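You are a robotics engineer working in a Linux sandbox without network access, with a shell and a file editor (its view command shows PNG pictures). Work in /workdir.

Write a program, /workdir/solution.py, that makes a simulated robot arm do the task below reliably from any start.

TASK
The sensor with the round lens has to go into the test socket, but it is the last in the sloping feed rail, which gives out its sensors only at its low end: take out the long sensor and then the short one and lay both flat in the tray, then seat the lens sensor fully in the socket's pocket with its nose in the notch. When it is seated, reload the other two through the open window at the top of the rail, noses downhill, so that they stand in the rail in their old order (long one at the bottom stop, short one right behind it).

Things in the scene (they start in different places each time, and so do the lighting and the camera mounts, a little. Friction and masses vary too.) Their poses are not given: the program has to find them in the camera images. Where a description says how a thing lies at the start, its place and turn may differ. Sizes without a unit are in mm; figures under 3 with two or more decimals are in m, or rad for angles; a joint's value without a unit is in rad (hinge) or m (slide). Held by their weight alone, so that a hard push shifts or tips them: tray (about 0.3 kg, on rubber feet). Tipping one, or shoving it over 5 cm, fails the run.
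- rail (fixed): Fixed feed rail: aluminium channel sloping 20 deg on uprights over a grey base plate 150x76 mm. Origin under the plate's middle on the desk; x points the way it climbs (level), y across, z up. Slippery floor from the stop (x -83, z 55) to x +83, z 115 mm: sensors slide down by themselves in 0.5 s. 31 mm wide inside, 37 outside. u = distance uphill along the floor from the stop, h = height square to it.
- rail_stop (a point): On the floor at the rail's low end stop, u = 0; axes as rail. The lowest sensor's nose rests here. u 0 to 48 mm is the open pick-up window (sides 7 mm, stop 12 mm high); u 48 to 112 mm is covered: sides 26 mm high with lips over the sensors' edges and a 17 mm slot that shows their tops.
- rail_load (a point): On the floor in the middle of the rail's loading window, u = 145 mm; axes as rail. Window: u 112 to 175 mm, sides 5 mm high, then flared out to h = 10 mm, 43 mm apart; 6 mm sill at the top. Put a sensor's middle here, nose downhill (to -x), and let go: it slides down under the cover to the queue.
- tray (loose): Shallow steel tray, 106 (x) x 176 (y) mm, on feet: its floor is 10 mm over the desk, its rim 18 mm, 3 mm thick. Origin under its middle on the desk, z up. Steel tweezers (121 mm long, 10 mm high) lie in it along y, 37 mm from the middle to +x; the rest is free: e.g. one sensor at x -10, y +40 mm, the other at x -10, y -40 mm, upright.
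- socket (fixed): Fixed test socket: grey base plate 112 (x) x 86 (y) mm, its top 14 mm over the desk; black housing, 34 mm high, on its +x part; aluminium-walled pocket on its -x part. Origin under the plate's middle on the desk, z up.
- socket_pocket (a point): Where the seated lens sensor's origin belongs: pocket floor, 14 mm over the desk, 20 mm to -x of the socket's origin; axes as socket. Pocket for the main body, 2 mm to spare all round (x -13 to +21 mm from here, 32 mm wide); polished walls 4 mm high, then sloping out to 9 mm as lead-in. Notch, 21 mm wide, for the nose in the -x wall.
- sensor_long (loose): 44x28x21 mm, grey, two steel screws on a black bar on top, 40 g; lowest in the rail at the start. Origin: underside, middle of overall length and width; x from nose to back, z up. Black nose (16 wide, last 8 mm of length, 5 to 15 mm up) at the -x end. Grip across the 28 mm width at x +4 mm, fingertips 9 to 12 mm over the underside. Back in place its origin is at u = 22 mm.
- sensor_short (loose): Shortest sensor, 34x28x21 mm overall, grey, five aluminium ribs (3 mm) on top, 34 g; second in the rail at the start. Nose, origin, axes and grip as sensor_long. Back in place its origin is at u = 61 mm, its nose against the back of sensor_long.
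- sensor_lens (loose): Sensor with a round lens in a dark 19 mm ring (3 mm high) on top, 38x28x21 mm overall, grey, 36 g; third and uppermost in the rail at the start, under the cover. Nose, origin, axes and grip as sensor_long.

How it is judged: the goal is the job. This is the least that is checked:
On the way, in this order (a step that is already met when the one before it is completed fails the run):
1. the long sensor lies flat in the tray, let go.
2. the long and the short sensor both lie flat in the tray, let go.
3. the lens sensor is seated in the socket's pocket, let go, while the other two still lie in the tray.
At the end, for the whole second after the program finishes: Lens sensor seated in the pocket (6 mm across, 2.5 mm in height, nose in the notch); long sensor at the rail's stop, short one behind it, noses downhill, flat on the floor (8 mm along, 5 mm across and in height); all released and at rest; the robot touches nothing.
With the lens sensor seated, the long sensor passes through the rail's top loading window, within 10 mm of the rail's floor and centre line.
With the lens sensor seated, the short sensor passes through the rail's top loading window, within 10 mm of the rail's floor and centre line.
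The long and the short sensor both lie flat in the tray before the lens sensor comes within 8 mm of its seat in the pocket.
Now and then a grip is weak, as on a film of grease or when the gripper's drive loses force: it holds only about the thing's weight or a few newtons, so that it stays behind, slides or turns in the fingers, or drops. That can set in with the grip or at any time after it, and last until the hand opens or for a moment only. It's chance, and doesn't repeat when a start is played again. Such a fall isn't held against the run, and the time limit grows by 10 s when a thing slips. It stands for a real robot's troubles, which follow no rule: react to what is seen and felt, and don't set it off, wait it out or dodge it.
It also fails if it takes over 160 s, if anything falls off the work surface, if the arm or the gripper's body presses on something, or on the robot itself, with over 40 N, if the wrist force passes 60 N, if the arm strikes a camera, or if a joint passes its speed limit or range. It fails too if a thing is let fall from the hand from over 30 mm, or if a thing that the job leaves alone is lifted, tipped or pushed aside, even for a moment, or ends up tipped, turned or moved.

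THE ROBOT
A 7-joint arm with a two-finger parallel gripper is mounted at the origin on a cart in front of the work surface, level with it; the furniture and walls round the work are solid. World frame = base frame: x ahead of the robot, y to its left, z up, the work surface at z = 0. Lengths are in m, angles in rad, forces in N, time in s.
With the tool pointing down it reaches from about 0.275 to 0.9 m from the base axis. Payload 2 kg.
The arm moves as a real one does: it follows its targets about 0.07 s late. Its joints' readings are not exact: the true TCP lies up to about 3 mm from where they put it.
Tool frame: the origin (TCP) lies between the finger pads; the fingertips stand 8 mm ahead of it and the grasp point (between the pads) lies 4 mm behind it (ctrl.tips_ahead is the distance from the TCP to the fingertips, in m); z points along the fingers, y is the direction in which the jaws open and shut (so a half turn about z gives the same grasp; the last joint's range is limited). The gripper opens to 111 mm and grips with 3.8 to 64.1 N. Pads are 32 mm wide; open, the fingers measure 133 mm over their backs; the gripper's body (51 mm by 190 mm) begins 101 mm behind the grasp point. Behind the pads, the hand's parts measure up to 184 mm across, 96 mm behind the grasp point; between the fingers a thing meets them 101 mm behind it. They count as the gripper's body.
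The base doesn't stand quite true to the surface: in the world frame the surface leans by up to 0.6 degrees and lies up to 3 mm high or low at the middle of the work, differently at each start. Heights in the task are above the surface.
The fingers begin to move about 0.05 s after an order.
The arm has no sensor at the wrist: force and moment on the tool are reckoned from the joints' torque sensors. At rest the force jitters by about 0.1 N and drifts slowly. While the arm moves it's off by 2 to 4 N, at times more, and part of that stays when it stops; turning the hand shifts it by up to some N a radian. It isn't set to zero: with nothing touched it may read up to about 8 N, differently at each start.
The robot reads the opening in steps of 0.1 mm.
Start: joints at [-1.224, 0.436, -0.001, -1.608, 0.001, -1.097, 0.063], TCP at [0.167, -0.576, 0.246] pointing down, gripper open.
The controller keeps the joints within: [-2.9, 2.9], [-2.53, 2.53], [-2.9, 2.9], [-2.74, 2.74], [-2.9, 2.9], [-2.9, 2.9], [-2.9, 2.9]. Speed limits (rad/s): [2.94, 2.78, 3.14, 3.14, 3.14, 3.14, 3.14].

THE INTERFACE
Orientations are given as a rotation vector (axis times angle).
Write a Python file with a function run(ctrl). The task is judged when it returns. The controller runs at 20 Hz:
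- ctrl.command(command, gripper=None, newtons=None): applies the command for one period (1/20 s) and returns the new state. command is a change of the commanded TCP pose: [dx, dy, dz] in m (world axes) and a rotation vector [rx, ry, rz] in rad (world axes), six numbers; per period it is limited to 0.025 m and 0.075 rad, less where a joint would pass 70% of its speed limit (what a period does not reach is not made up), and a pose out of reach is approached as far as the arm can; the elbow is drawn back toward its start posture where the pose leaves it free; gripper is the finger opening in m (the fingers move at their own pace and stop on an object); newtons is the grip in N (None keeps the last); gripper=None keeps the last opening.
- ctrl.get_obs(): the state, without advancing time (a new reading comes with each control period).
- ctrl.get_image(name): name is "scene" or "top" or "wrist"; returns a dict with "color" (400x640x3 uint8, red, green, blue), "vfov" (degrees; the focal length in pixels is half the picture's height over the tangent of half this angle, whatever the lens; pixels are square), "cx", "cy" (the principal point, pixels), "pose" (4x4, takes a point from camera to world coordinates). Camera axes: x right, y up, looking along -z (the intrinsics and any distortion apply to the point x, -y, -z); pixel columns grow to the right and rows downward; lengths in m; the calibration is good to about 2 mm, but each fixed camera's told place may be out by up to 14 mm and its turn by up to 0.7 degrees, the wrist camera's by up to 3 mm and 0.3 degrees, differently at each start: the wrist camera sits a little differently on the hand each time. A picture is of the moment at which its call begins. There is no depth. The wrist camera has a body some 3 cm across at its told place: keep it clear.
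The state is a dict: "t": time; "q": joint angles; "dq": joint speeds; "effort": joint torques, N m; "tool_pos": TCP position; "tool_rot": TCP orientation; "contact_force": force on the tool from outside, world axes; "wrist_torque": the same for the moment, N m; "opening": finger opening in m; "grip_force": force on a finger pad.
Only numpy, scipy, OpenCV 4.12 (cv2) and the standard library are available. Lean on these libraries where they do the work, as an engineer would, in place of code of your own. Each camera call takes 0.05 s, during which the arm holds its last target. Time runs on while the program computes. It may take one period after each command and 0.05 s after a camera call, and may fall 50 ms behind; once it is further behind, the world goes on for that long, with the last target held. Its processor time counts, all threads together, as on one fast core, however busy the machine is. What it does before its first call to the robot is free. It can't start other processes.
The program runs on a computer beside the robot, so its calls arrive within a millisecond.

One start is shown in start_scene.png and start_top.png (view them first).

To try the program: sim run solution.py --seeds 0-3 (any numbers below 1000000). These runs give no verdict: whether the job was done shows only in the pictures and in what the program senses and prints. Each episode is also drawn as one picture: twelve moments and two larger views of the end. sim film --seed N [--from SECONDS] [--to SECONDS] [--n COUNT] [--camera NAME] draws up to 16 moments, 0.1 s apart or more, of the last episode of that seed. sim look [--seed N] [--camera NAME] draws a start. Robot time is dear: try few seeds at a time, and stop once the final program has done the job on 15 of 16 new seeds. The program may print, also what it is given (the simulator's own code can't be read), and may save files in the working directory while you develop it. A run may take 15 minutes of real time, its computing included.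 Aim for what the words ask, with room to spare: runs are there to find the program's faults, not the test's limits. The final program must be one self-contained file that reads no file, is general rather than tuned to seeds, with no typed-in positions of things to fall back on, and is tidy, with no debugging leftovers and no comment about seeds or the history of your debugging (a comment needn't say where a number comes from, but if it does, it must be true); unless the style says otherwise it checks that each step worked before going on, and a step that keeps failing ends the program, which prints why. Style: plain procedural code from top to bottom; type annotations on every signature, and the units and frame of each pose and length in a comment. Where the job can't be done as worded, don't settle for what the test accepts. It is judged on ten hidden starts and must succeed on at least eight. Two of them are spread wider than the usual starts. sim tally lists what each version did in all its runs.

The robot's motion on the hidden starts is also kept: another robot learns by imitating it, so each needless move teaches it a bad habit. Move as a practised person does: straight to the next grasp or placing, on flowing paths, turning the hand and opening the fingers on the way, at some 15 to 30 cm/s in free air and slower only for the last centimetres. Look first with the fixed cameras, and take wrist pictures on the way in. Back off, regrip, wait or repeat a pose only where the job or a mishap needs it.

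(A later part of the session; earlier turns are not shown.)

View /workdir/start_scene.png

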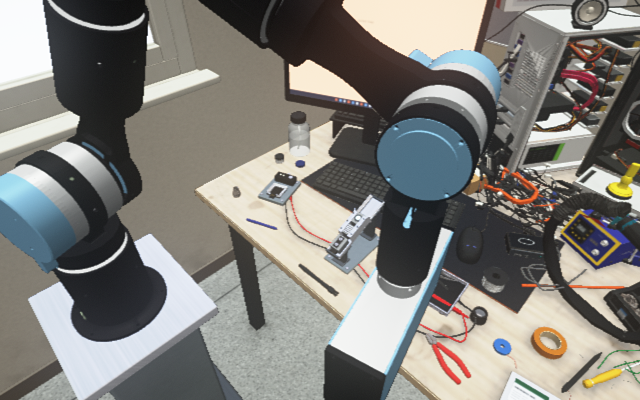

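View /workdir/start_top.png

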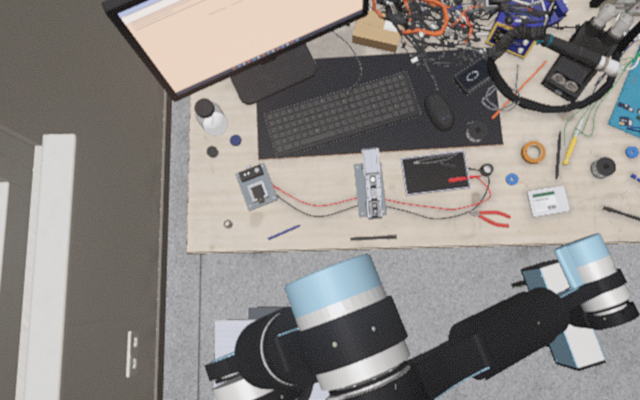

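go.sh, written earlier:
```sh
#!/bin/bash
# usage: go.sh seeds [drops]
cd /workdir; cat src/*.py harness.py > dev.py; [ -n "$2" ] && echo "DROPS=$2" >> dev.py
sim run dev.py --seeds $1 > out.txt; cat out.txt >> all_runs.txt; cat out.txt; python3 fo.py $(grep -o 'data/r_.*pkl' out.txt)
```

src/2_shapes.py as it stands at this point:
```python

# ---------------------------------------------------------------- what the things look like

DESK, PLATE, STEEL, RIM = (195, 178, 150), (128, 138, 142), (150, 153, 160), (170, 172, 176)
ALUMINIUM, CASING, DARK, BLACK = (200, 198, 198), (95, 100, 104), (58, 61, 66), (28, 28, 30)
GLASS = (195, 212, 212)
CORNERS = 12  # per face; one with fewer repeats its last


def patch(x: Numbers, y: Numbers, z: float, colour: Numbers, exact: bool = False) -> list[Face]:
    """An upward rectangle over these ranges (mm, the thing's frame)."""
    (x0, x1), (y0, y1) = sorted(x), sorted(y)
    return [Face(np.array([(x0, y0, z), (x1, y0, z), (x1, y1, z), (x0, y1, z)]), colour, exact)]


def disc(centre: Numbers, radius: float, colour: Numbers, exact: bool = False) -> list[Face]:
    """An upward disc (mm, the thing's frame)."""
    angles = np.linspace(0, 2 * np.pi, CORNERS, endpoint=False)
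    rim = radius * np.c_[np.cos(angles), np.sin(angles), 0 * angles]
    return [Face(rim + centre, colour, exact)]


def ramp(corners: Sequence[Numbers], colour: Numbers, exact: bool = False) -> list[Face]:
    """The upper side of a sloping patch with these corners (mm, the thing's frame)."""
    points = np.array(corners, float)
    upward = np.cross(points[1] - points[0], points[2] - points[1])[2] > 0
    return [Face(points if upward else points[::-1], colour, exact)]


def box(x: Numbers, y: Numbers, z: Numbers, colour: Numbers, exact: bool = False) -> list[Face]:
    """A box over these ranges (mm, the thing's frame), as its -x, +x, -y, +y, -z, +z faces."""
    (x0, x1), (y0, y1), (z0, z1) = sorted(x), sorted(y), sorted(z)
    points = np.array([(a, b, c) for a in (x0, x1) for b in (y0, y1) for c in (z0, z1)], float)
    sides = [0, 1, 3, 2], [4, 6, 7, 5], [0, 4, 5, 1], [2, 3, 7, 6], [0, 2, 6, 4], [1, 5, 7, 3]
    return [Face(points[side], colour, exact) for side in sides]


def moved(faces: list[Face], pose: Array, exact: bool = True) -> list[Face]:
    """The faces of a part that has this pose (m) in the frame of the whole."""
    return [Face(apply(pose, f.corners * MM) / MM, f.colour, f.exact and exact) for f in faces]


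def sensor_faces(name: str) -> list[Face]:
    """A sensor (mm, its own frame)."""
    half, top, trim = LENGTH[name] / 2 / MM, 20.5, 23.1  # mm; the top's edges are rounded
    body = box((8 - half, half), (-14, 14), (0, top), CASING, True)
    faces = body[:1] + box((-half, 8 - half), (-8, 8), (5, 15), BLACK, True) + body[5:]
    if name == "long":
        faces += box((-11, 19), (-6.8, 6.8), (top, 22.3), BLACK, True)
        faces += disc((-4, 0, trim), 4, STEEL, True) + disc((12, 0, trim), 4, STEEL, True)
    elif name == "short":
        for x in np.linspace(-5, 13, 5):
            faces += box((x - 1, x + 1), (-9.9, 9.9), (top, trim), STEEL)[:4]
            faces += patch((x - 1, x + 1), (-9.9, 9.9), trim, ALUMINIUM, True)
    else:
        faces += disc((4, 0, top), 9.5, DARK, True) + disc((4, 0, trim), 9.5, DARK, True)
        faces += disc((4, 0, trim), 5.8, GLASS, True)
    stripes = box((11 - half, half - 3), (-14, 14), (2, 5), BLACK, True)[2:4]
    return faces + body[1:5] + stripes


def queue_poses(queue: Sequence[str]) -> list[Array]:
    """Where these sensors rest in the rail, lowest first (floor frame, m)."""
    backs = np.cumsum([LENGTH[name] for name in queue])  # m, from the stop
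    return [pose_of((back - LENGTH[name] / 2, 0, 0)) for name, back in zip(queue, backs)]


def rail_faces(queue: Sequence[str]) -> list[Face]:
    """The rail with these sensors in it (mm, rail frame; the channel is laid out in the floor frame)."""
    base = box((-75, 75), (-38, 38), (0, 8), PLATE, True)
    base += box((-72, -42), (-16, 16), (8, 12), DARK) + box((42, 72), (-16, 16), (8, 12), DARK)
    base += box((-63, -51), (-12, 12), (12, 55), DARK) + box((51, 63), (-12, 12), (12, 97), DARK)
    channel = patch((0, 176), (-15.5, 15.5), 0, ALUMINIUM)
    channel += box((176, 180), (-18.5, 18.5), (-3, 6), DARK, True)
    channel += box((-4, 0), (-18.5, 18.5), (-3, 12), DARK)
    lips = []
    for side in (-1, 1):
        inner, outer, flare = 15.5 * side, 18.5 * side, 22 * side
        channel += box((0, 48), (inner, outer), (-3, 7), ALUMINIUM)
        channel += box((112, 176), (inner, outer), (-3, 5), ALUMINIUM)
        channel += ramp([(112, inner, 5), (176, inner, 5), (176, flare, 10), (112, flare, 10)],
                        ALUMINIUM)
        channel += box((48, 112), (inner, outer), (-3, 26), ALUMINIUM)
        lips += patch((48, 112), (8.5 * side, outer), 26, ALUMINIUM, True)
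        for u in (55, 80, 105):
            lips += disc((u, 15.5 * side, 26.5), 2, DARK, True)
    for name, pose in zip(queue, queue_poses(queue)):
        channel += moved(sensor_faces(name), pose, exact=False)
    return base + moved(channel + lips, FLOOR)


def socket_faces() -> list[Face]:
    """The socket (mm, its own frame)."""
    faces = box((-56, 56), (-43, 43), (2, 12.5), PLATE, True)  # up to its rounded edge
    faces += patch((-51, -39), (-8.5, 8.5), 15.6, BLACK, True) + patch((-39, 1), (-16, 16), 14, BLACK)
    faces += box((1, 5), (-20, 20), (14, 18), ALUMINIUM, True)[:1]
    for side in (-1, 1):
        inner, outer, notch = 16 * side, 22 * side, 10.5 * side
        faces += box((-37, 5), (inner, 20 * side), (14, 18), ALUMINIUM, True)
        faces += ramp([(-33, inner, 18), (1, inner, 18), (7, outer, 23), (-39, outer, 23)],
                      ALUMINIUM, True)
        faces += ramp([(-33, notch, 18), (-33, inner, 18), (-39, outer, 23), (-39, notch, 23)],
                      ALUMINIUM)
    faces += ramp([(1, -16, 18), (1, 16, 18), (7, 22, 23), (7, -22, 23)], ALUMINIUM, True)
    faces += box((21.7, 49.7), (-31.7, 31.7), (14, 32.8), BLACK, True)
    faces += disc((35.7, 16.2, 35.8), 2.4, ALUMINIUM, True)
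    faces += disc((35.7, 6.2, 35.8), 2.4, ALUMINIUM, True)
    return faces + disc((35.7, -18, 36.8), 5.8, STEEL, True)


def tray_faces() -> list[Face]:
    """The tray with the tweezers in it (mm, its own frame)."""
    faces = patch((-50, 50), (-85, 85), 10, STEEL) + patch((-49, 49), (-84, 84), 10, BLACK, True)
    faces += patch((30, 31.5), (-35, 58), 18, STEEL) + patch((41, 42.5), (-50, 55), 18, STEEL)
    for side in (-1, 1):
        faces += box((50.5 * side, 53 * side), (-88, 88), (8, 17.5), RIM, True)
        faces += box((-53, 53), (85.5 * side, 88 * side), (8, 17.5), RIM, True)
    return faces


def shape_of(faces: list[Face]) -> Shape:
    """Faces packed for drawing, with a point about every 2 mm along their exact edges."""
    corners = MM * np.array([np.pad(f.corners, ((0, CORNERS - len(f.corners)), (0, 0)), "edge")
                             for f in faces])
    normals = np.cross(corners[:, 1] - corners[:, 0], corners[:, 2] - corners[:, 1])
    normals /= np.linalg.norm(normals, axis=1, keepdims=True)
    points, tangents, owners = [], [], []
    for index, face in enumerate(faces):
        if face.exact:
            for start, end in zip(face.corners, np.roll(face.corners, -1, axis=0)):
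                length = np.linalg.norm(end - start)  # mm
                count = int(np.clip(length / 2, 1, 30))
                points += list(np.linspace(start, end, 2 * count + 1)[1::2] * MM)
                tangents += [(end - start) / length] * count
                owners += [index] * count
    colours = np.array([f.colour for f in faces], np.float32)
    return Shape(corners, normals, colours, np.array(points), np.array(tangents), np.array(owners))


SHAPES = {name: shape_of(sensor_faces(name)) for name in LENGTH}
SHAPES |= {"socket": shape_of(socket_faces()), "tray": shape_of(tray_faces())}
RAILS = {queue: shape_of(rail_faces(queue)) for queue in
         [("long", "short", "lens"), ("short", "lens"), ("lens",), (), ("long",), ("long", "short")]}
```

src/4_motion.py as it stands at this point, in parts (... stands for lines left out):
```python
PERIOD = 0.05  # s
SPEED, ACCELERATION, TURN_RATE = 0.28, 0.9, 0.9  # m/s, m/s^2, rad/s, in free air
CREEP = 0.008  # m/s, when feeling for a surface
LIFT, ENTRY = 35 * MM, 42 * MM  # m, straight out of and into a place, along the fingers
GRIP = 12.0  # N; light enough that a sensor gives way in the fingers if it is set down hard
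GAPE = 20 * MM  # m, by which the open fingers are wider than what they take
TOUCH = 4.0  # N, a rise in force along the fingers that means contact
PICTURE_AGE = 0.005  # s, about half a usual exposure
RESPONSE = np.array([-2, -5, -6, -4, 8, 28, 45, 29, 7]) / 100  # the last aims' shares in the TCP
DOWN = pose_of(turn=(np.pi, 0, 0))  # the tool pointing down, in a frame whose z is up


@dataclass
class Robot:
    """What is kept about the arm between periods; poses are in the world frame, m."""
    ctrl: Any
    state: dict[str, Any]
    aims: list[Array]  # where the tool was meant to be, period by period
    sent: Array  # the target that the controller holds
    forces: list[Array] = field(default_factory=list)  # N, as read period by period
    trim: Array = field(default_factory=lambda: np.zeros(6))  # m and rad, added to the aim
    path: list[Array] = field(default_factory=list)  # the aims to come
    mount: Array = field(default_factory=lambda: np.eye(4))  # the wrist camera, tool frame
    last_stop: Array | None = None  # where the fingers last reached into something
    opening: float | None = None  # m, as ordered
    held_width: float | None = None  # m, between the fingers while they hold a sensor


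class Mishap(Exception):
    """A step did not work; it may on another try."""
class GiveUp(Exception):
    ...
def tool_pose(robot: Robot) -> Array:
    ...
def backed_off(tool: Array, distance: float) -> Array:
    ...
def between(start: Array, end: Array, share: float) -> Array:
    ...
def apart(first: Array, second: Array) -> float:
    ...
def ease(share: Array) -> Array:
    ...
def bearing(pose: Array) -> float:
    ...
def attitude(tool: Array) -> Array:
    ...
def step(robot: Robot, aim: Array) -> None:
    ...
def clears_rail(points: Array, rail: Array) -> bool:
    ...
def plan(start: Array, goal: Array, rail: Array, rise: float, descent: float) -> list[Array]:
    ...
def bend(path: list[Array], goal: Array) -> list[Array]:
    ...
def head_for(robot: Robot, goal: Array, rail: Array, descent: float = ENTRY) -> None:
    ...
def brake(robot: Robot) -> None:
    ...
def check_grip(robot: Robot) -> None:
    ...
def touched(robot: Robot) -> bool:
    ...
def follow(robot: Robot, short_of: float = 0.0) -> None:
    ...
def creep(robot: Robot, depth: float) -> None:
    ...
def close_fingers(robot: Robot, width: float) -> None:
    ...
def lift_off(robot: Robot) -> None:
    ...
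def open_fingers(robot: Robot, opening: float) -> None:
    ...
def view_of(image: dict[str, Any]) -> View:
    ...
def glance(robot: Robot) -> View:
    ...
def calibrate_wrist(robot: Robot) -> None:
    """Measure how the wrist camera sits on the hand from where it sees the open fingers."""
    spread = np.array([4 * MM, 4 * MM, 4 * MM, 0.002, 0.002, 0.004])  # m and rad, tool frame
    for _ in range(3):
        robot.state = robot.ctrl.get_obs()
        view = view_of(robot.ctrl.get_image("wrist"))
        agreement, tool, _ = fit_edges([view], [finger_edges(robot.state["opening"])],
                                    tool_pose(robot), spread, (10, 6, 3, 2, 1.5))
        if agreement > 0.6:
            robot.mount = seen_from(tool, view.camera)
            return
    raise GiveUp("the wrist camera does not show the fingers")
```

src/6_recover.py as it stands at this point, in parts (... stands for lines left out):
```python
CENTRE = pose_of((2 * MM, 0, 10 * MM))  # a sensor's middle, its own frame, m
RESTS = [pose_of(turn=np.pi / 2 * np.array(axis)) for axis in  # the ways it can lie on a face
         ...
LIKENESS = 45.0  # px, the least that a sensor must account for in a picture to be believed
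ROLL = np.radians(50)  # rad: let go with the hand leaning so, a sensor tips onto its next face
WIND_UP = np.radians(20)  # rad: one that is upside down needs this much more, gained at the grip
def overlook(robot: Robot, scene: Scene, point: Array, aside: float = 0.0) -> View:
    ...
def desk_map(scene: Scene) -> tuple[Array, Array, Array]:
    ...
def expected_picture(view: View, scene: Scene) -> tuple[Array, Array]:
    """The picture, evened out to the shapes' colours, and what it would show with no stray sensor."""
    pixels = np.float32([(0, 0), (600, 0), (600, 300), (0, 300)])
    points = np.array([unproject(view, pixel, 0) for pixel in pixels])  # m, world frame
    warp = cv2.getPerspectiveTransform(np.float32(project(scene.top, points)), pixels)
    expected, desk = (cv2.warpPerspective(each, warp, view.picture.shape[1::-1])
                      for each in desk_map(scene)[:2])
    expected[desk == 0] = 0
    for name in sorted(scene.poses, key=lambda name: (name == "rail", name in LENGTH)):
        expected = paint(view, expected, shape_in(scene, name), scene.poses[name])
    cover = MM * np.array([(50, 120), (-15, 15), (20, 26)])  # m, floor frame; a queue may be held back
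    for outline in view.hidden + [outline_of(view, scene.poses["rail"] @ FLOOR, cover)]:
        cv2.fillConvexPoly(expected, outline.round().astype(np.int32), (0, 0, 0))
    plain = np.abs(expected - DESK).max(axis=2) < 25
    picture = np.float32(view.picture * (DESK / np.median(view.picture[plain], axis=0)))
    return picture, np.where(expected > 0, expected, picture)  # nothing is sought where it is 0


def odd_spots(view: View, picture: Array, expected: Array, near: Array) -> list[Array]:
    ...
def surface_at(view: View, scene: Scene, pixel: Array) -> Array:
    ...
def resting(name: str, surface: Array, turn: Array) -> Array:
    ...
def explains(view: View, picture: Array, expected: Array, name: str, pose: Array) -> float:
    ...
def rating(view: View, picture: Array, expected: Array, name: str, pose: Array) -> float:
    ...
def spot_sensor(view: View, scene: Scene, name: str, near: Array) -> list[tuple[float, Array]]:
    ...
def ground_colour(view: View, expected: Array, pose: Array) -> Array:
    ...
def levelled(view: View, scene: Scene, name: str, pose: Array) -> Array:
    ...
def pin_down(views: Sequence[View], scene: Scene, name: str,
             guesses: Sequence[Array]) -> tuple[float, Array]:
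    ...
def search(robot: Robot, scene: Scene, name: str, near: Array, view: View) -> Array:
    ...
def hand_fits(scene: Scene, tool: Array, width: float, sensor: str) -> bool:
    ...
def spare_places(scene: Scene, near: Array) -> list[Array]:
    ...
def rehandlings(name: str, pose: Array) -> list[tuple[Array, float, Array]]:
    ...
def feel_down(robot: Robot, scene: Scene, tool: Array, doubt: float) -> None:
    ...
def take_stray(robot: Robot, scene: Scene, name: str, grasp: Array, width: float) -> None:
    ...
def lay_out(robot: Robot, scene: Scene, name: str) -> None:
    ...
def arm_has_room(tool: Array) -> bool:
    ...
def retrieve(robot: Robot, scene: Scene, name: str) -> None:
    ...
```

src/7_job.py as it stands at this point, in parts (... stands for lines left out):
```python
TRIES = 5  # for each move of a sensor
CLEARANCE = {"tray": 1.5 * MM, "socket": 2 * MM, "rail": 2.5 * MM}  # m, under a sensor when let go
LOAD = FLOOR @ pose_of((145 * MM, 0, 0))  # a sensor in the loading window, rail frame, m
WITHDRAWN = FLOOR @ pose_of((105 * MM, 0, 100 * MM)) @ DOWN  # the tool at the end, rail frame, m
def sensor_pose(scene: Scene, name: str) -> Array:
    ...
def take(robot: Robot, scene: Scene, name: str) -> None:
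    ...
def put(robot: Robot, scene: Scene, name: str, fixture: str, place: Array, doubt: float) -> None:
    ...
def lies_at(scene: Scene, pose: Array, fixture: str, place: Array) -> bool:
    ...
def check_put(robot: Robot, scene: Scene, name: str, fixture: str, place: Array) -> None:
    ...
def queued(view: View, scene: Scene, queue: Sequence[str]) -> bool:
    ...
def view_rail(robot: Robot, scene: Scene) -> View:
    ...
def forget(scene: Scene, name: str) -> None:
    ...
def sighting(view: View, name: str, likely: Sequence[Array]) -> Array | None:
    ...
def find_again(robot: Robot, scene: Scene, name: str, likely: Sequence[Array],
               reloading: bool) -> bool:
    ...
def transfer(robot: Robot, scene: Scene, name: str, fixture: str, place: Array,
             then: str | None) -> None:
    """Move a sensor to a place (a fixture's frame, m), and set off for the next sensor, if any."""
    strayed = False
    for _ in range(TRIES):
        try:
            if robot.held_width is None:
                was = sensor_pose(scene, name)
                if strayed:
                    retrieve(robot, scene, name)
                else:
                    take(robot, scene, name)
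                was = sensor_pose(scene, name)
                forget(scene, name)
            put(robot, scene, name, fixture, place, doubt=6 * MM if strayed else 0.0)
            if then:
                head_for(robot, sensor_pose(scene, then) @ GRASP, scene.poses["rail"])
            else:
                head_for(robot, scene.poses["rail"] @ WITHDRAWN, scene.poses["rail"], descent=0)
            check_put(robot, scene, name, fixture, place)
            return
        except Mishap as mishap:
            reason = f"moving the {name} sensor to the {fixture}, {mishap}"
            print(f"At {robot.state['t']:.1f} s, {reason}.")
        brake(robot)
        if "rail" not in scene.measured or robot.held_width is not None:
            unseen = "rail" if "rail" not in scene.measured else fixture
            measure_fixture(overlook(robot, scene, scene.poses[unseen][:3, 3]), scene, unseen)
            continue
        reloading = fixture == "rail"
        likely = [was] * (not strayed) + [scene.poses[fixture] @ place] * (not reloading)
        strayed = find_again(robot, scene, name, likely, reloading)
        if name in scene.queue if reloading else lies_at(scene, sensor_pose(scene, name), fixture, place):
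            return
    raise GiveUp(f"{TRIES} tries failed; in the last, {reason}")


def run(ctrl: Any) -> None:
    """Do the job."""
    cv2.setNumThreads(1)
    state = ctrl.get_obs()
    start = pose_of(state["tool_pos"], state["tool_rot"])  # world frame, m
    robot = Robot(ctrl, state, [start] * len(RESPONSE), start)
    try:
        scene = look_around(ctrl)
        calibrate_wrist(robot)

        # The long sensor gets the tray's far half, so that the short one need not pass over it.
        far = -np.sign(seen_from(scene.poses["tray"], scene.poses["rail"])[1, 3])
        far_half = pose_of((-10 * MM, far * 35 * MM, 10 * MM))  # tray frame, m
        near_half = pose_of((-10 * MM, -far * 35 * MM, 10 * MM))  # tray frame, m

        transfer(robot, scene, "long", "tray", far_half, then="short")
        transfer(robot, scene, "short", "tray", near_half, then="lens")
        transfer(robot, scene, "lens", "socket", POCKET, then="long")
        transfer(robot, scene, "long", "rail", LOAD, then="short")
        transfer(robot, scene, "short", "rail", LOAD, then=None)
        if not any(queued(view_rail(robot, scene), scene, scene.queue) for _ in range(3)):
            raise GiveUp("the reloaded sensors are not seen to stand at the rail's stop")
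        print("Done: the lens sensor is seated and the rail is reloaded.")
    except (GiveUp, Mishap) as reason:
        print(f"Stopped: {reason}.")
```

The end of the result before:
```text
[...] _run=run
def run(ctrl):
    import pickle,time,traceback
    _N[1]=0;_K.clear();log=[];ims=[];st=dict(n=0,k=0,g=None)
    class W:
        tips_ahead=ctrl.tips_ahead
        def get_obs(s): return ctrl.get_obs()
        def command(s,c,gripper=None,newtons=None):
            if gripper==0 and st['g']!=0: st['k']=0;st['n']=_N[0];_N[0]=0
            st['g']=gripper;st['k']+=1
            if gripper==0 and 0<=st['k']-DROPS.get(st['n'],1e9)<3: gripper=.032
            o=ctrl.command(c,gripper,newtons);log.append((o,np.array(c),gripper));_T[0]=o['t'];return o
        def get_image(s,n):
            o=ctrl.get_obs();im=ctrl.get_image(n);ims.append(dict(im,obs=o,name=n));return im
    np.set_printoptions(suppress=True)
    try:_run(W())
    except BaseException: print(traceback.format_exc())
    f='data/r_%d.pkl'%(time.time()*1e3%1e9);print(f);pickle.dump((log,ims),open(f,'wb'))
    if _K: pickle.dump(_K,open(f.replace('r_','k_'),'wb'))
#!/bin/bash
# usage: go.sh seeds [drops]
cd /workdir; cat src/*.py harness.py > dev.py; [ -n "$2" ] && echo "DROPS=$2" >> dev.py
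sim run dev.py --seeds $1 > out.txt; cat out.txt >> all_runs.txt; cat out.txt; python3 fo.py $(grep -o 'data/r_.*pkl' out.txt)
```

```bash
cd /workdir && sed -n 245,275p src/6_recover.py; cat ed.py; sim tally | tail -30; sim --help; which pyflakes flake8 ruff; python3 --version
```

```text
    rated = []
    for (jaws, lean), higher, aside in product(grips, (0, 7 * MM), (0, 8 * MM, -8 * MM)):
        if (lean and (higher or aside)) or (higher and jaws @ x and up @ z):
            continue  # a roll needs the plain grip, and a high one would miss the nose
        middle = np.array([0 if jaws @ x or up @ x else 4 * MM, 0, HEIGHT / 2])  # m, sensor frame
        tips = pose_of(middle + up * ((9 if upright else 12) * MM + higher - extent[index] / 2))
        tips[:3, :3] = np.c_[np.cross(up, jaws), jaws, -up]
        grasp = backed_off(tips @ pose_of((aside, 0, 0), (0, lean * WIND_UP * upside_down, 0)), 8 * MM)
        sideways = np.pi / 2 - 0.2 * lean  # rad: the hand leans across the arm, a little outward
        for yaw in (sideways, -sideways) if lean else (0, sideways, -sideways):
            hand = pose_of(turn=(0, 0, yaw)) @ DOWN @ pose_of(turn=(0, -lean * ROLL, 0))
            turn = hand @ pose_of(turn=-turn_of(grasp))
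            merit = 3 * abs(lean) + turn[0, 0] - (higher + abs(aside)) / (10 * MM)
            rated.append((merit, (grasp, np.abs(jaws) @ (extent + 1.5 * MM * z), turn)))
    return [way for _, way in sorted(rated, key=SCORE, reverse=True)]


def feel_down(robot: Robot, scene: Scene, tool: Array, doubt: float) -> None:
    """Set the held sensor down by touch, from doubt (m) over this tool pose (world frame, m)."""
    head_for(robot, backed_off(tool, doubt), scene.poses["rail"])
    follow(robot)
    creep(robot, doubt + 8 * MM)
    open_fingers(robot, robot.held_width + GAPE)


def take_stray(robot: Robot, scene: Scene, name: str, grasp: Array, width: float) -> None:
    """Feel the way onto a stray sensor and grip it: the tool (sensor frame, m), the width (m)."""
    robot.opening = width + GAPE
    head_for(robot, backed_off(scene.poses[name] @ grasp, 12 * MM), scene.poses["rail"])
    follow(robot)
    creep(robot, 12 * MM)
def sub(f,*pairs):
    s=open(f).read()
    for a,b in zip(pairs[::2],pairs[1::2]):
        assert s.count(a)==1,(s.count(a),a)
        s=s.replace(a,b)
    open(f,'w').write(s)
def fn(f,name,new):
    import re
    s=open(f).read();a=s.index('def '+name+'(');m=re.search(r'\n\n\n(?=\S)',s[a:]);b=a+m.start() if m else len(s.rstrip())
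    open(f,'w').write(s[:a]+new.strip('\n')+s[b:] if new else s[:a].rstrip('\n')+s[b:])
versions 1-2: 3 runs
version 3, probe2.py: 2 runs, on seeds 0-1; peak wrist force 0 N, highest fall 0 mm, largest shift of a thing to be left alone 0 mm
version 4, dev.py: 1 runs, on seeds 0; peak wrist force 32 N, highest fall 3 mm, largest shift of a thing to be left alone 0 mm
version 5, dev.py: 1 runs, on seeds 12; peak wrist force 43 N, highest fall 1 mm, largest shift of a thing to be left alone 0 mm
version 6, dev.py: 1 runs, on seeds 12; peak wrist force 8 N, highest fall 2 mm, largest shift of a thing to be left alone 0 mm
version 7, dev.py: 4 runs, on seeds 9,14,18,20; peak wrist force 26 N, highest fall 2 mm, largest shift of a thing to be left alone 0 mm
version 8, dev.py: 2 runs, on seeds 14,20; peak wrist force 16 N, highest fall 2 mm, largest shift of a thing to be left alone 0 mm
version 9, dev.py: 3 runs, on seeds 8,19-20; peak wrist force 17 N, highest fall 3 mm, largest shift of a thing to be left alone 0 mm
version 10, dev.py: 2 runs, on seeds 18-19; peak wrist force 17 N, highest fall 2 mm, largest shift of a thing to be left alone 0 mm
version 11, dev.py: 1 runs, on seeds 3; peak wrist force 20 N, highest fall 104 mm, largest shift of a thing to be left alone 29 mm
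version 12, dev.py: 2 runs, on seeds 1,6; peak wrist force 31 N, highest fall 95 mm, largest shift of a thing to be left alone 1 mm
version 13, dev.py: 1 runs, on seeds 6; peak wrist force 3 N, highest fall 3 mm, largest shift of a thing to be left alone 0 mm
version 14, dev.py: 1 runs, on seeds 6; peak wrist force 15 N, highest fall 82 mm, largest shift of a thing to be left alone 0 mm
The program as it stands hasn't run.
usage: sim [-h] {run,look,film,tally} ...

positional arguments:
  {run,look,film,tally}

options:
  -h, --help            show this help message and exit
/bin/pyflakes
Python 3.13.15
which: no flake8 in (/usr/local/sbin:/usr/local/bin:/usr/sbin:/usr/bin:/sbin:/bin)
which: no ruff in (/usr/local/sbin:/usr/local/bin:/usr/sbin:/usr/bin:/sbin:/bin)
```

```bash
cd /workdir && cat > build.sh <<'E'
#!/bin/bash
cd /workdir; cat src/*.py | grep -v '^\s*\(LOG\|KEEP\)(' > solution.py; pyflakes solution.py; awk 'length>100{print FILENAME":"FNR": "length": "$0}' solution.py
E
chmod +x build.sh; ./build.sh; python3 - <<'E'
import re,ast
s=open('/workdir/solution.py').read();t=ast.parse(s)
names=[]
for n in t.body:
    if isinstance(n,(ast.FunctionDef,ast.ClassDef)): names.append(n.name)
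    elif isinstance(n,ast.Assign):
        for x in ast.walk(n.targets[0]):
            if isinstance(x,ast.Name): names.append(x.id)
print([n for n in names if len(re.findall(r'\b'+n+r'\b',s))<2])
for n in ast.walk(t):
    if isinstance(n,ast.FunctionDef):
        if n.returns is None or any(a.annotation is None for a in n.args.args): print('ann',n.name)
        used={x.id for x in ast.walk(n) if isinstance(x,ast.Name)}
        for a in n.args.args:
            if a.arg not in used: print('unused arg',n.name,a.arg)
    if isinstance(n,ast.Lambda): print('lambda',n.lineno)
E
```

```text
solution.py:174: 105:     """The rail with these sensors in it (mm, rail frame; the channel is laid out in the floor frame)."""
solution.py:200: 102:     faces += patch((-51, -39), (-8.5, 8.5), 15.6, BLACK, True) + patch((-39, 1), (-16, 16), 14, BLACK)
solution.py:248: 101:          [("long", "short", "lens"), ("short", "lens"), ("lens",), (), ("long",), ("long", "short")]}
solution.py:294: 101:     """The colour of each of draw's labels for a thing at this pose (world frame), lit from above."""
solution.py:300: 102:     """A copy of a canvas with a thing at this pose (world frame, m) on it; glare lightens its top."""
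solution.py:341: 102:     """How far (px) along each normal the picture has its expected colour step, and whether at all."""
solution.py:428: 102:     """Points (m, tool frame), tangents and colour steps of the hand's outline at this opening (m)."""
solution.py:529: 101:     """Yaw, pitch and roll (rad, world frame) from pointing down, on the wrist's side of its stop."""
solution.py:536: 101:     """Aim the tool at a pose (world frame, m) for one period, and trim off any unusual shortfall."""
solution.py:559: 102:     """Tool poses, one per period: out by rise (m), over in an arc, in by descent (m); world frame."""
solution.py:565: 101:     cut = min(np.linalg.norm([out[:2], over[:2]], axis=1).mean(), 0.48) - np.linalg.norm(middle)  # m
solution.py:588: 101:             speeds[i] = min(speeds[i], np.sqrt(speeds[i - order.step] ** 2 + 2 * ACCELERATION * gap))
solution.py:775: 102:     """Search the arm's reach for a thing standing on the desk: correlation, pose (world frame, m)."""
solution.py:891: 102:     """The picture, evened out to the shapes' colours, and what it would show with no stray sensor."""
solution.py:900: 103:     cover = MM * np.array([(50, 120), (-15, 15), (20, 26)])  # m, floor frame; a queue may be held back
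solution.py:909: 101:     """The pixels round which the picture holds the most unexpected grey, near a point (world, m)."""
solution.py:950: 105:     picture, expected = (sample(each, corner + np.indices((100, 100)).T) for each in (picture, expected))
solution.py:973: 104:             tries = [match(view, SHAPES[name], resting(name, surface, pose_of(turn=(0, 0, yaw)) @ rest),
solution.py:991: 104:     """The pose nearest to this one (world frame, m) in which a sensor lies flat on what is under it."""
solution.py:1039: 102:     """Whether the hand, open round a sensor's width (m), has room at a tool pose (world frame, m)."""
solution.py:1059: 103:     masks = [sample(mask, project(scene.top, grid), cv2.INTER_NEAREST) for mask in desk_map(scene)[1:]]
solution.py:1095: 103:         grasp = backed_off(tips @ pose_of((aside, 0, 0), (0, lean * WIND_UP * upside_down, 0)), 8 * MM)
solution.py:1140: 101:     """Whether the wrist of a leaning tool (world frame, m) keeps away from the wall and the back."""
solution.py:1174: 105:     for distance in (0.16, 0.08, 0.03) if "rail" not in scene.measured else (0.03,):  # m, from the grasp
solution.py:1289: 103:     """Enter where a sensor is after a mishap; whether it is at none of the likely poses (world, m)."""
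solution.py:1347: 106:         if name in scene.queue if reloading else lies_at(scene, sensor_pose(scene, name), fixture, place):
['run']
lambda 481
lambda 483
lambda 898
```

```bash
cd /workdir && cp -r src src_bak && python3 - <<'E'
from ed import *
sub('src/2_shapes.py',
'"""The rail with these sensors in it (mm, rail frame; the channel is laid out in the floor frame)."""','"""The rail with these sensors in it (mm, rail frame; the channel\'s parts: floor frame)."""',
'''    faces += patch((-51, -39), (-8.5, 8.5), 15.6, BLACK, True) + patch((-39, 1), (-16, 16), 14, BLACK)
''','''    faces += patch((-51, -39), (-8.5, 8.5), 15.6, BLACK, True)
    faces += patch((-39, 1), (-16, 16), 14, BLACK)
''',
'''RAILS = {queue: shape_of(rail_faces(queue)) for queue in
         [("long", "short", "lens"), ("short", "lens"), ("lens",), (), ("long",), ("long", "short")]}''',
'''QUEUES = [("long", "short", "lens"), ("short", "lens"), ("lens",), (), ("long",), ("long", "short")]
RAILS = {queue: shape_of(rail_faces(queue)) for queue in QUEUES}''')
sub('src/3_vision.py',
'"""The colour of each of draw\'s labels for a thing at this pose (world frame), lit from above."""','"""The colours of draw\'s labels for a thing at this pose (world frame, m), lit from above."""',
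'"""A copy of a canvas with a thing at this pose (world frame, m) on it; glare lightens its top."""','"""A canvas with a thing at this pose (world frame, m) added; glare lightens its top."""',
'"""How far (px) along each normal the picture has its expected colour step, and whether at all."""','"""How far (px) along each normal the expected colour step lies, and whether it is there."""',
'"""Points (m, tool frame), tangents and colour steps of the hand\'s outline at this opening (m)."""','"""Points (m, tool frame), tangents and colour steps of the hand\'s edges at an opening (m)."""')
sub('src/4_motion.py',
'"""Yaw, pitch and roll (rad, world frame) from pointing down, on the wrist\'s side of its stop."""','"""A tool\'s yaw, pitch and roll (rad, world frame) from DOWN; the yaw is near its bearing."""',
'"""Aim the tool at a pose (world frame, m) for one period, and trim off any unusual shortfall."""','"""Aim the tool at a pose (world frame, m) for one period; trim off any unusual shortfall."""',
'"""Tool poses, one per period: out by rise (m), over in an arc, in by descent (m); world frame."""','"""A tool pose for each period: out by rise, over in an arc, in by descent (world frame, m)."""',
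'''    cut = min(np.linalg.norm([out[:2], over[:2]], axis=1).mean(), 0.48) - np.linalg.norm(middle)  # m
    swerve = 4 * ease(t) * (1 - ease(t)) * max(cut, 0) * middle / np.linalg.norm(middle)
''','''    radius = min(np.linalg.norm([out[:2], over[:2]], axis=1).mean(), 0.48)  # m, from the base
    swerve = 4 * ease(t) * (1 - ease(t)) * max(radius / np.linalg.norm(middle) - 1, 0) * middle
''',
'''            speeds[i] = min(speeds[i], np.sqrt(speeds[i - order.step] ** 2 + 2 * ACCELERATION * gap))
''','''            reachable = np.sqrt(speeds[i - order.step] ** 2 + 2 * ACCELERATION * gap)  # m/s
            speeds[i] = min(speeds[i], reachable)
''',
'''                                    tool_pose(robot), spread, (10''','''                                       tool_pose(robot), spread, (10''',
'''    trim: Array = field(default_factory=lambda: np.zeros(6))  # m and rad, added to the aim
''','',
'''    mount: Array = field(default_factory=lambda: np.eye(4))  # the wrist camera, tool frame
''','',
'''    sent: Array  # the target that the controller holds
''','''    sent: Array  # the target that the controller holds
    trim: Array  # m and rad, added to the aim
    mount: Array  # the wrist camera, tool frame
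''')
sub('src/5_scene.py',
'"""Search the arm\'s reach for a thing standing on the desk: correlation, pose (world frame, m)."""','"""Search the arm\'s reach for a thing on the desk: the correlation, its pose (world, m)."""')
sub('src/6_recover.py',
'"""The picture, evened out to the shapes\' colours, and what it would show with no stray sensor."""','"""The picture, evened out to the shapes\' colours, and how it would be with no stray sensor."""',
'''    for name in sorted(scene.poses, key=lambda name: (name == "rail", name in LENGTH)):
        expected = paint(view, expected, shape_in(scene, name), scene.poses[name])
    cover = MM * np.array([(50, 120), (-15, 15), (20, 26)])  # m, floor frame; a queue may be held back
''','''    for name in ("socket", "tray", *LENGTH, "rail"):  # from low to high
        if name in scene.poses:
            expected = paint(view, expected, shape_in(scene, name), scene.poses[name])
    cover = MM * np.array([(50, 120), (-15, 15), (20, 26)])  # m, floor frame; a queue may wait here
''',
'"""The pixels round which the picture holds the most unexpected grey, near a point (world, m)."""','"""The pixels with the most unexpected grey round them, near a point (world frame, m)."""',
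'''    picture, expected = (sample(each, corner + np.indices((100, 100)).T) for each in (picture, expected))
''','''    pixels = corner + np.indices((100, 100)).T
    picture, expected = sample(picture, pixels), sample(expected, pixels)
''',
'''            tries = [match(view, SHAPES[name], resting(name, surface, pose_of(turn=(0, 0, yaw)) @ rest),
                           12, ground) for yaw in np.radians(np.arange(0, 360, 15))]
''','''            turns = [pose_of(turn=(0, 0, yaw)) @ rest for yaw in np.radians(np.arange(0, 360, 15))]
            tries = [match(view, SHAPES[name], resting(name, surface, turn), 12, ground)
                     for turn in turns]
''',
'"""The pose nearest to this one (world frame, m) in which a sensor lies flat on what is under it."""','"""The nearest pose (world frame, m) in which a sensor lies flat on what is under it."""',
'"""Whether the hand, open round a sensor\'s width (m), has room at a tool pose (world frame, m)."""','"""Whether the hand, open round a sensor\'s width (m), has room at a tool pose (world, m)."""',
'''    masks = [sample(mask, project(scene.top, grid), cv2.INTER_NEAREST) for mask in desk_map(scene)[1:]]
''','''    pixels = project(scene.top, grid)
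    masks = [sample(mask, pixels, cv2.INTER_NEAREST) for mask in desk_map(scene)[1:]]
''',
'''        grasp = backed_off(tips @ pose_of((aside, 0, 0), (0, lean * WIND_UP * upside_down, 0)), 8 * MM)
''','''        tips = tips @ pose_of((aside, 0, 0), (0, lean * WIND_UP * upside_down, 0))
        grasp = backed_off(tips, 8 * MM)
''',
'"""Whether the wrist of a leaning tool (world frame, m) keeps away from the wall and the back."""','"""Whether a tool (world frame, m) stands upright, or leans with its wrist over the desk."""')
sub('src/7_job.py',
'''    for distance in (0.16, 0.08, 0.03) if "rail" not in scene.measured else (0.03,):  # m, from the grasp
''','''    looks = (0.03,) if "rail" in scene.measured else (0.16, 0.08, 0.03)  # m, from the grasp
    for distance in looks:
''',
'"""Enter where a sensor is after a mishap; whether it is at none of the likely poses (world, m)."""','"""Note where a sensor is after a mishap; True if at none of the likely poses (world, m)."""',
'''        if name in scene.queue if reloading else lies_at(scene, sensor_pose(scene, name), fixture, place):
            return
''','''        if reloading and name in scene.queue:
            return
        if not reloading and lies_at(scene, sensor_pose(scene, name), fixture, place):
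            return
''',
'''    strayed = False
    for _ in range(TRIES):
        try:
            if robot.held_width is None:
                was = sensor_pose(scene, name)
''','''    strayed = False
    was = sensor_pose(scene, name)  # where it last lay, world frame, m
    for _ in range(TRIES):
        try:
            if robot.held_width is None:
''',
'''        strayed = find_again(robot, scene, name, likely, reloading)
''','''        strayed = find_again(robot, scene, name, likely, reloading)
        was = sensor_pose(scene, name)
''',
'robot = Robot(ctrl, state, [start] * len(RESPONSE), start)','robot = Robot(ctrl, state, [start] * len(RESPONSE), start, np.zeros(6), np.eye(4))')
E
./build.sh; ./go.sh 30-33 | grep -v 'fix\|hand\|near\|floor'
```

```text
seed 30: ran (28.14 s, 0.69 s of it while the program computed)
  peaks (forces smoothed over 0.04 s; joint_speed as a share of its limit): {'wrist_N': 8.66, 'joint_speed': 0.36}
  printed:
      3.64 grip [ 0.1  0.5 -0.2] [-0.1  0.   0. ]
      6.14 let go [-0.7  0.4  0.4] [ 0.  -0.   0.1]
      6.44 lies [-1.1 -0.4 -0. ] [ 0.  -0.  -0.7]
      8.74 grip [ 0.3 -0.5  0.4] [0. 0. 0.]
      11.04 let go [-0.   0.4  0.3] [ 0.  -0.   0.1]
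      11.34 lies [ 0.2  0.  -0. ] [-0.  -0.   0.3]
      13.44 grip [ 0.2 -0.3  0.6] [ 0. -0. -0.]
      16.44 let go [ 0.4 -0.1 -0. ] [ 0.1 -0.   0.1]
      16.74 lies [ 0.3  0.3 -0. ] [ 0. -0.  0.]
      18.64 grip [ 0.2 -0.3  0.7] [ 0. -0. -0.]
      21.04 let go [ 0.5 -0.5  0.5] [ 0. -0. -0.]
      23.34 grip [0.2 0.2 0.5] [ 0. -0.  0.]
      25.59 let go [ 0.4 -0.2  0.2] [ 0. -0. -0.]
    Done: the lens sensor is seated and the rail is reloaded.
    data/r_221258663.pkl
seed 31: ran (35.64 s, 0.69 s of it while the program computed)
  peaks (forces smoothed over 0.04 s; joint_speed as a share of its limit): {'wrist_N': 5.22, 'joint_speed': 0.38}
  printed:
      3.54 grip [ 0.2  0.6 -0.5] [-0.1  0.1  0. ]
      6.99 let go [-0.5  0.4  0.1] [ 0. -0.  0.]
      7.29 lies [-1.4 -0.5 -0. ] [ 0.  -0.   0.1]
      10.54 grip [ 0.3 -0.1  0.2] [0. 0. 0.]
    At 11.0 s, moving the short sensor to the tray, the grip went weak.
      11.59 grip [-0.2 -0.2  0.7] [ 0. -0.  0.]
      14.84 let go [ 0.2 -0.1  0.4] [ 0.1 -0.  -0. ]
      15.14 lies [-0.   0.1 -0. ] [ 0.  -0.   0.2]
      18.14 grip [ 0.3 -0.2  0.6] [ 0. -0.  0.]
      20.69 let go [ 0.3 -0.4  0.6] [ 0. -0. -0.]
      20.99 lies [-0.   0.4 -0. ] [ 0.  -0.  -0.4]
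      23.19 grip [ 0.  -0.   0.7] [ 0. -0. -0.]
      26.59 let go [ 0.2 -0.1  0.6] [ 0. -0.  0.]
      29.89 grip [-0.   0.4  0.7] [ 0. -0.  0.]
      33.09 let go [0.2 0.1 0.7] [ 0. -0.  0.]
    Done: the lens sensor is seated and the rail is reloaded.
    data/r_221275383.pkl
seed 32: ran (28.88 s, 0.68 s of it while the program computed)
  peaks (forces smoothed over 0.04 s; joint_speed as a share of its limit): {'wrist_N': 7.44, 'joint_speed': 0.47}
  printed:
      5.18 grip [ 0.3  0.9 -0.4] [0.  0.  0.1]
      7.48 let go [-0.3  0.8 -0.3] [0.  0.  0.1]
      7.78 lies [-1.4 -0.6 -0. ] [ 0.  -0.   0.3]
      9.88 grip [ 0.2  0.6 -0.2] [0.  0.  0.1]
      11.93 let go [ 0.2  0.5 -0. ] [0.  0.  0.1]
      12.23 lies [-0.2 -0.  -0. ] [-0.  -0.  -0.2]
      14.08 grip [-0.3  0.2  0.2] [ 0. -0.  0.]
      17.23 let go [0.1 0.5 0.1] [-0. -0.  0.]
      17.53 lies [-0.3 -0.2 -0. ] [-0. -0.  0.]
      19.73 grip [0.1 0.9 0.3] [-0.  -0.   0.1]
      22.03 let go [-0.3  0.5  0.6] [-0.  -0.1  0. ]
      24.23 grip [0.3 0.3 0.4] [ 0. -0.  0.]
      26.33 let go [-0.   0.1  0.5] [ 0.  -0.1  0. ]
    Done: the lens sensor is seated and the rail is reloaded.
    data/r_221260402.pkl
seed 33: ran (32.28 s, 0.68 s of it while the program computed)
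  peaks (forces smoothed over 0.04 s; joint_speed as a share of its limit): {'wrist_N': 8.97, 'joint_speed': 0.32}
  printed:
      3.43 grip [ 0.7  1.  -0.9] [-0.1  0.1  0. ]
      6.68 let go [ 0.2  0.5 -0.2] [0. 0. 0.]
      6.98 lies [-0. -0. -0.] [ 0.  -0.  -0.4]
      9.93 grip [ 0.5 -0.4  0.2] [ 0.   0.  -0.1]
      12.83 let go [ 0.2 -0.   0.2] [ 0.1 -0.   0.1]
      13.13 lies [ 0.2  0.2 -0. ] [-0.  -0.   0.1]
      15.83 grip [ 0.2 -0.1  0.5] [ 0. -0. -0.]
      18.18 let go [0.4 0.1 0.4] [ 0.1 -0.   0. ]
      18.48 lies [0.7 0.2 0. ] [-0. -0. -0.]
      20.53 grip [ 0.2 -0.   0.6] [ 0.  -0.1  0. ]
      23.73 let go [ 0.2 -0.4  0.7] [ 0. -0.  0.]
      26.78 grip [0.3 0.1 0.6] [ 0.  -0.1  0. ]
      29.73 let go [ 0.3 -0.2  0.6] [ 0. -0. -0.]
    Done: the lens sensor is seated and the rail is reloaded.
    data/r_221266559.pkl
seed 30 drawn, picture: /workdir/pics/film_28_30.png
seed 31 drawn, picture: /workdir/pics/film_28_31.png
seed 32 drawn, picture: /workdir/pics/film_28_32.png
seed 33 drawn, picture: /workdir/pics/film_28_33.png
4 run
data/r_221258663.pkl
  16.29 [-0.1 -1.5  6. ] 27.9 14.5
  16.34 [-0.6 -1.6  8.2] 27.9 15.6
  16.39 [-1.  -1.5  8.8] 27.9 15.8
  16.44 [0.1 0.5 9.9] 34.2 4.6
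data/r_221275383.pkl
data/r_221260402.pkl
  24.33 [ 0.4 -0.1  6.1] 27.9 12.0
data/r_221266559.pkl
  20.53 [-1.4 -0.4  6.3] 27.9 12.0
  20.63 [-0.9  0.2  8.4] 27.9 12.0
```

View /workdir/pics/film_28_31.png

```bash
cd /workdir && python3 - <<'E'
import pickle,numpy as np,glob
import matplotlib; matplotlib.use('Agg'); import matplotlib.pyplot as plt
fs=['data/r_221258663.pkl','data/r_221275383.pkl','data/r_221260402.pkl']
fig,ax=plt.subplots(6,1,figsize=(16,12))
for i,f in enumerate(fs):
    log,_=pickle.load(open(f,'rb'));t=np.array([o['t'] for o,_,_ in log]);p=np.array([o['tool_pos'] for o,_,_ in log])
    ax[2*i].plot(t[1:],np.linalg.norm(np.diff(p,axis=0),axis=1)/np.diff(t));ax[2*i].plot(t,[o['opening'] for o,_,_ in log]);ax[2*i+1].plot(t,p[:,2])
plt.tight_layout();plt.savefig('m.png')
E
```

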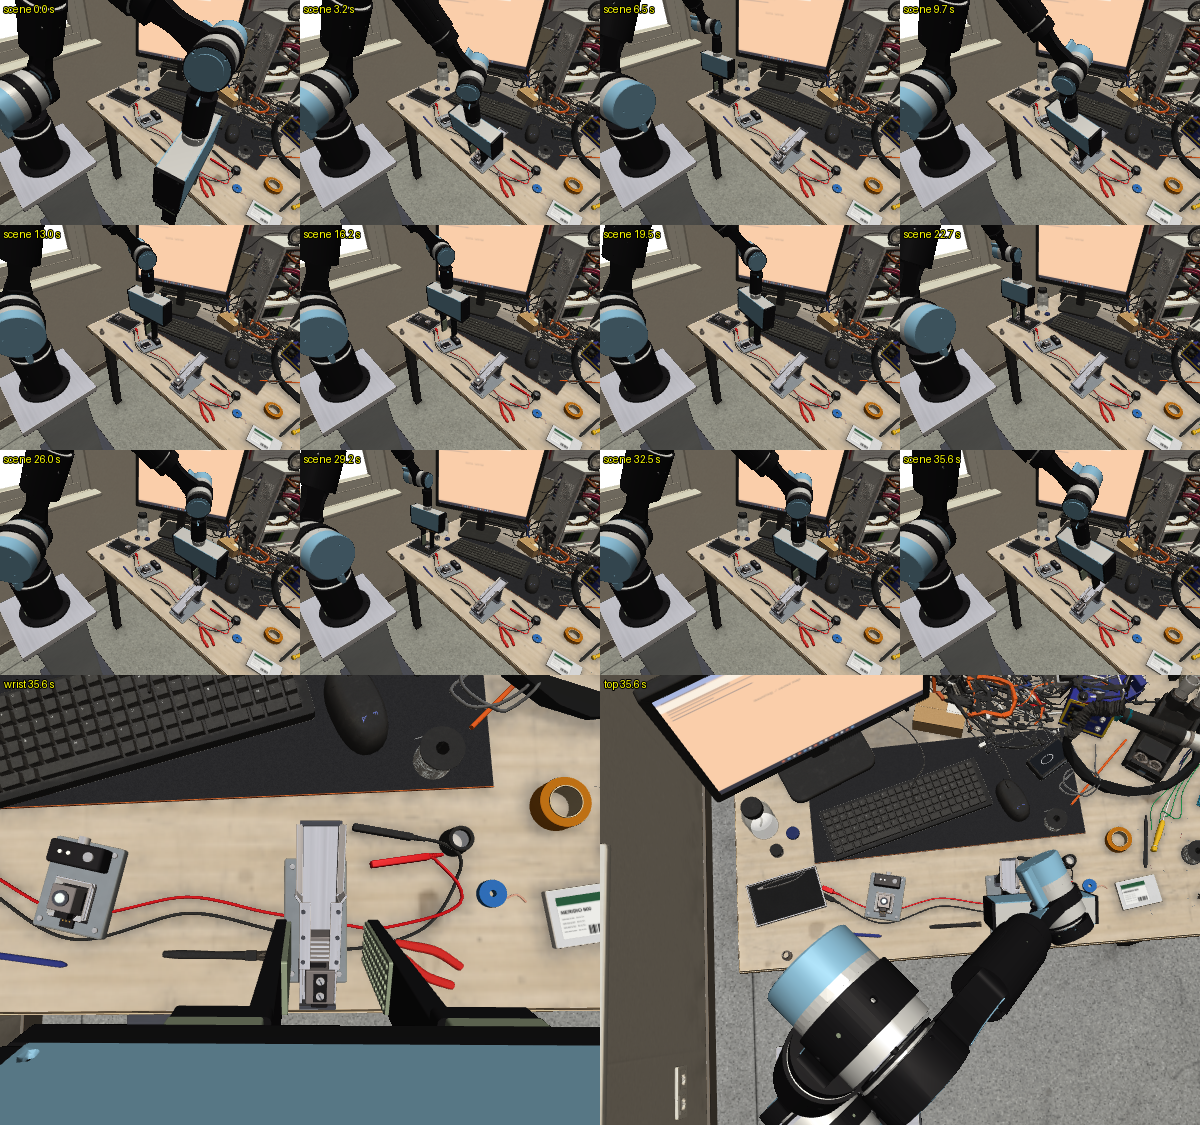

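```text
Traceback (most recent call last):
  File "<stdin>", line 2, in <module>
ModuleNotFoundError: No module named 'matplotlib'
```

```bash
cd /workdir && cat lib.py | head -40; OMP_NUM_THREADS=1 OPENBLAS_NUM_THREADS=1 python3 - <<'E'
import pickle,numpy as np,cv2
import solution as S
np.set_printoptions(suppress=True,precision=3)
log,ims=pickle.load(open('data/r_221258663.pkl','rb'))
v=S.view_of(ims[0])
for y in (-.47,-.15,.17):
    p=S.project(v,np.array([.5,y,0]))
    print([S.unproject(v,p+np.array(d),0)[:2] for d in [(-72,-72),(72,-72),(72,72),(-72,72)]])
R={n:[] for n in S.FIXTURES}
for i in range(30):
    im=cv2.imread(f'looks/top_{i}.png')[...,::-1].copy()
    if im.shape[1]!=640: im=cv2.resize(im,(640,400),interpolation=cv2.INTER_AREA)
    w=v._replace(picture=im)
    for n in S.FIXTURES:
        s,p=S.survey(w,S.RAILS[S.QUEUES[0]] if n=='rail' else S.SHAPES[n]);R[n].append([s,p[0,3],p[1,3],np.degrees(S.turn_of(p)[2])])
for n in R: print(n,np.min(R[n],0),np.max(R[n],0))
E
```

```text
from u import *
import time,sys
exec(''.join(open(f).read() for f in sorted(glob.glob('src/*.py')))+open('harness.py').read());cv2.setNumThreads(1)
src=open('t1.py').read();exec(src[src.index('def overlay'):src.index("S={'rail'")])
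def vcat(L):
    w=max(i.shape[1] for i in L);return np.vstack([np.pad(i,((0,0),(0,w-i.shape[1]),(0,0))) for i in L])
def tool(o): return pose_of(o['tool_pos'],o['tool_rot'])
def views(f):
    log,ims=pickle.load(open(f,'rb'));W=[i for i in ims if i['name']=='wrist'];w=view_of(W[0])
    a,T,_=fit_edges([w],[finger_edges(.111)],tool(W[0]['obs']),np.r_[[.004]*3,.002,.002,.004],(10,6,3,2,1.5));mount=seen_from(T,w.camera);out=[]
    for x in W[1:]:
        q=view_of(x)._replace(camera=tool(x['obs'])@mount);out.append((q._replace(hidden=[outline_of(q,tool(x['obs']),b) for b in hand_blocks(x['obs']['opening'])]),x['obs']))
    return out
[array([ 0.702, -0.273]), array([ 0.712, -0.677]), array([ 0.308, -0.657]), array([ 0.3  , -0.275])]
[array([0.702, 0.055]), array([ 0.712, -0.347]), array([ 0.309, -0.345]), array([0.3  , 0.036])]
[array([0.701, 0.384]), array([ 0.711, -0.018]), array([ 0.309, -0.033]), array([0.3  , 0.347])]
rail [  0.715   0.399  -0.463 -15.   ] [ 0.931  0.528  0.201 15.   ]
socket [  0.85    0.436  -0.475 -17.5  ] [ 0.946  0.511  0.148 25.   ]
tray [  0.836   0.379  -0.422 -15.   ] [ 0.947  0.521  0.168 15.   ]
```

```bash
cd /workdir && python3 - <<'E'
from ed import *
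sub('src/4_motion.py','# s, about half a usual exposure','# s, allowed for a picture\'s exposure')
E
./build.sh; grep -n 'LOG\|KEEP\|FMT\|seed\|open(\|pickle' solution.py; python3 - <<'E'
import re
s=open('/workdir/solution.py').read()
print(len(s.splitlines()), [s[:m.start()].count('\n') for m in re.finditer(r'\n{4,}',s)], [s[:m.start()].count('\n') for m in re.finditer(r'[^\n]\n\n?(def|class) ',s) if '# ---' not in s[:m.start()].splitlines()[-1] and not s[:m.start()+1].endswith('@dataclass')], re.findall(r' +\n',s))
E
sed -n '/^def transfer/,$p' solution.py; sim run solution.py --seeds 100-103 | tee -a final_runs.txt
```

```text
1387 [] [] []
def transfer(robot: Robot, scene: Scene, name: str, fixture: str, place: Array,
             then: str | None) -> None:
    """Move a sensor to a place (a fixture's frame, m), and set off for the next sensor, if any."""
    strayed = False
    was = sensor_pose(scene, name)  # where it last lay, world frame, m
    for _ in range(TRIES):
        try:
            if robot.held_width is None:
                if strayed:
                    retrieve(robot, scene, name)
                else:
                    take(robot, scene, name)
                was = sensor_pose(scene, name)
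                forget(scene, name)
            put(robot, scene, name, fixture, place, doubt=6 * MM if strayed else 0.0)
            if then:
                head_for(robot, sensor_pose(scene, then) @ GRASP, scene.poses["rail"])
            else:
                head_for(robot, scene.poses["rail"] @ WITHDRAWN, scene.poses["rail"], descent=0)
            check_put(robot, scene, name, fixture, place)
            return
        except Mishap as mishap:
            reason = f"moving the {name} sensor to the {fixture}, {mishap}"
            print(f"At {robot.state['t']:.1f} s, {reason}.")
        brake(robot)
        if "rail" not in scene.measured or robot.held_width is not None:
            unseen = "rail" if "rail" not in scene.measured else fixture
            measure_fixture(overlook(robot, scene, scene.poses[unseen][:3, 3]), scene, unseen)
            continue
        reloading = fixture == "rail"
        likely = [was] * (not strayed) + [scene.poses[fixture] @ place] * (not reloading)
        strayed = find_again(robot, scene, name, likely, reloading)
        was = sensor_pose(scene, name)
        if reloading and name in scene.queue:
            return
        if not reloading and lies_at(scene, sensor_pose(scene, name), fixture, place):
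            return
    raise GiveUp(f"{TRIES} tries failed; in the last, {reason}")


def run(ctrl: Any) -> None:
    """Do the job."""
    cv2.setNumThreads(1)
    state = ctrl.get_obs()
    start = pose_of(state["tool_pos"], state["tool_rot"])  # world frame, m
    robot = Robot(ctrl, state, [start] * len(RESPONSE), start, np.zeros(6), np.eye(4))
    try:
        scene = look_around(ctrl)
        calibrate_wrist(robot)

        # The long sensor gets the tray's far half, so that the short one need not pass over it.
        far = -np.sign(seen_from(scene.poses["tray"], scene.poses["rail"])[1, 3])
        far_half = pose_of((-10 * MM, far * 35 * MM, 10 * MM))  # tray frame, m
        near_half = pose_of((-10 * MM, -far * 35 * MM, 10 * MM))  # tray frame, m

        transfer(robot, scene, "long", "tray", far_half, then="short")
        transfer(robot, scene, "short", "tray", near_half, then="lens")
        transfer(robot, scene, "lens", "socket", POCKET, then="long")
        transfer(robot, scene, "long", "rail", LOAD, then="short")
        transfer(robot, scene, "short", "rail", LOAD, then=None)
        if not any(queued(view_rail(robot, scene), scene, scene.queue) for _ in range(3)):
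            raise GiveUp("the reloaded sensors are not seen to stand at the rail's stop")
        print("Done: the lens sensor is seated and the rail is reloaded.")
    except (GiveUp, Mishap) as reason:
        print(f"Stopped: {reason}.")
seed 100: ran (25.83 s, 0.68 s of it while the program computed)
  peaks (forces smoothed over 0.04 s; joint_speed as a share of its limit): {'wrist_N': 6.96, 'joint_speed': 0.29}
  printed:
    Done: the lens sensor is seated and the rail is reloaded.
seed 101: ran (35.23 s, 0.63 s of it while the program computed)
  peaks (forces smoothed over 0.04 s; joint_speed as a share of its limit): {'wrist_N': 4.45, 'joint_speed': 0.4}
  printed:
    At 16.8 s, moving the lens sensor to the socket, the grip went weak.
    At 29.0 s, moving the short sensor to the rail, the grip went weak.
    Done: the lens sensor is seated and the rail is reloaded.
seed 102: ran (30.52 s, 0.67 s of it while the program computed)
  peaks (forces smoothed over 0.04 s; joint_speed as a share of its limit): {'wrist_N': 6.8, 'joint_speed': 0.3}
  printed:
    Done: the lens sensor is seated and the rail is reloaded.
seed 103: ran (28.76 s, 0.66 s of it while the program computed)
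  peaks (forces smoothed over 0.04 s; joint_speed as a share of its limit): {'wrist_N': 15.76, 'joint_speed': 0.32}
  printed:
    Done: the lens sensor is seated and the rail is reloaded.
seed 100 drawn, picture: /workdir/pics/film_32_100.png
seed 101 drawn, picture: /workdir/pics/film_32_101.png
seed 102 drawn, picture: /workdir/pics/film_32_102.png
seed 103 drawn, picture: /workdir/pics/film_32_103.png
4 run
```

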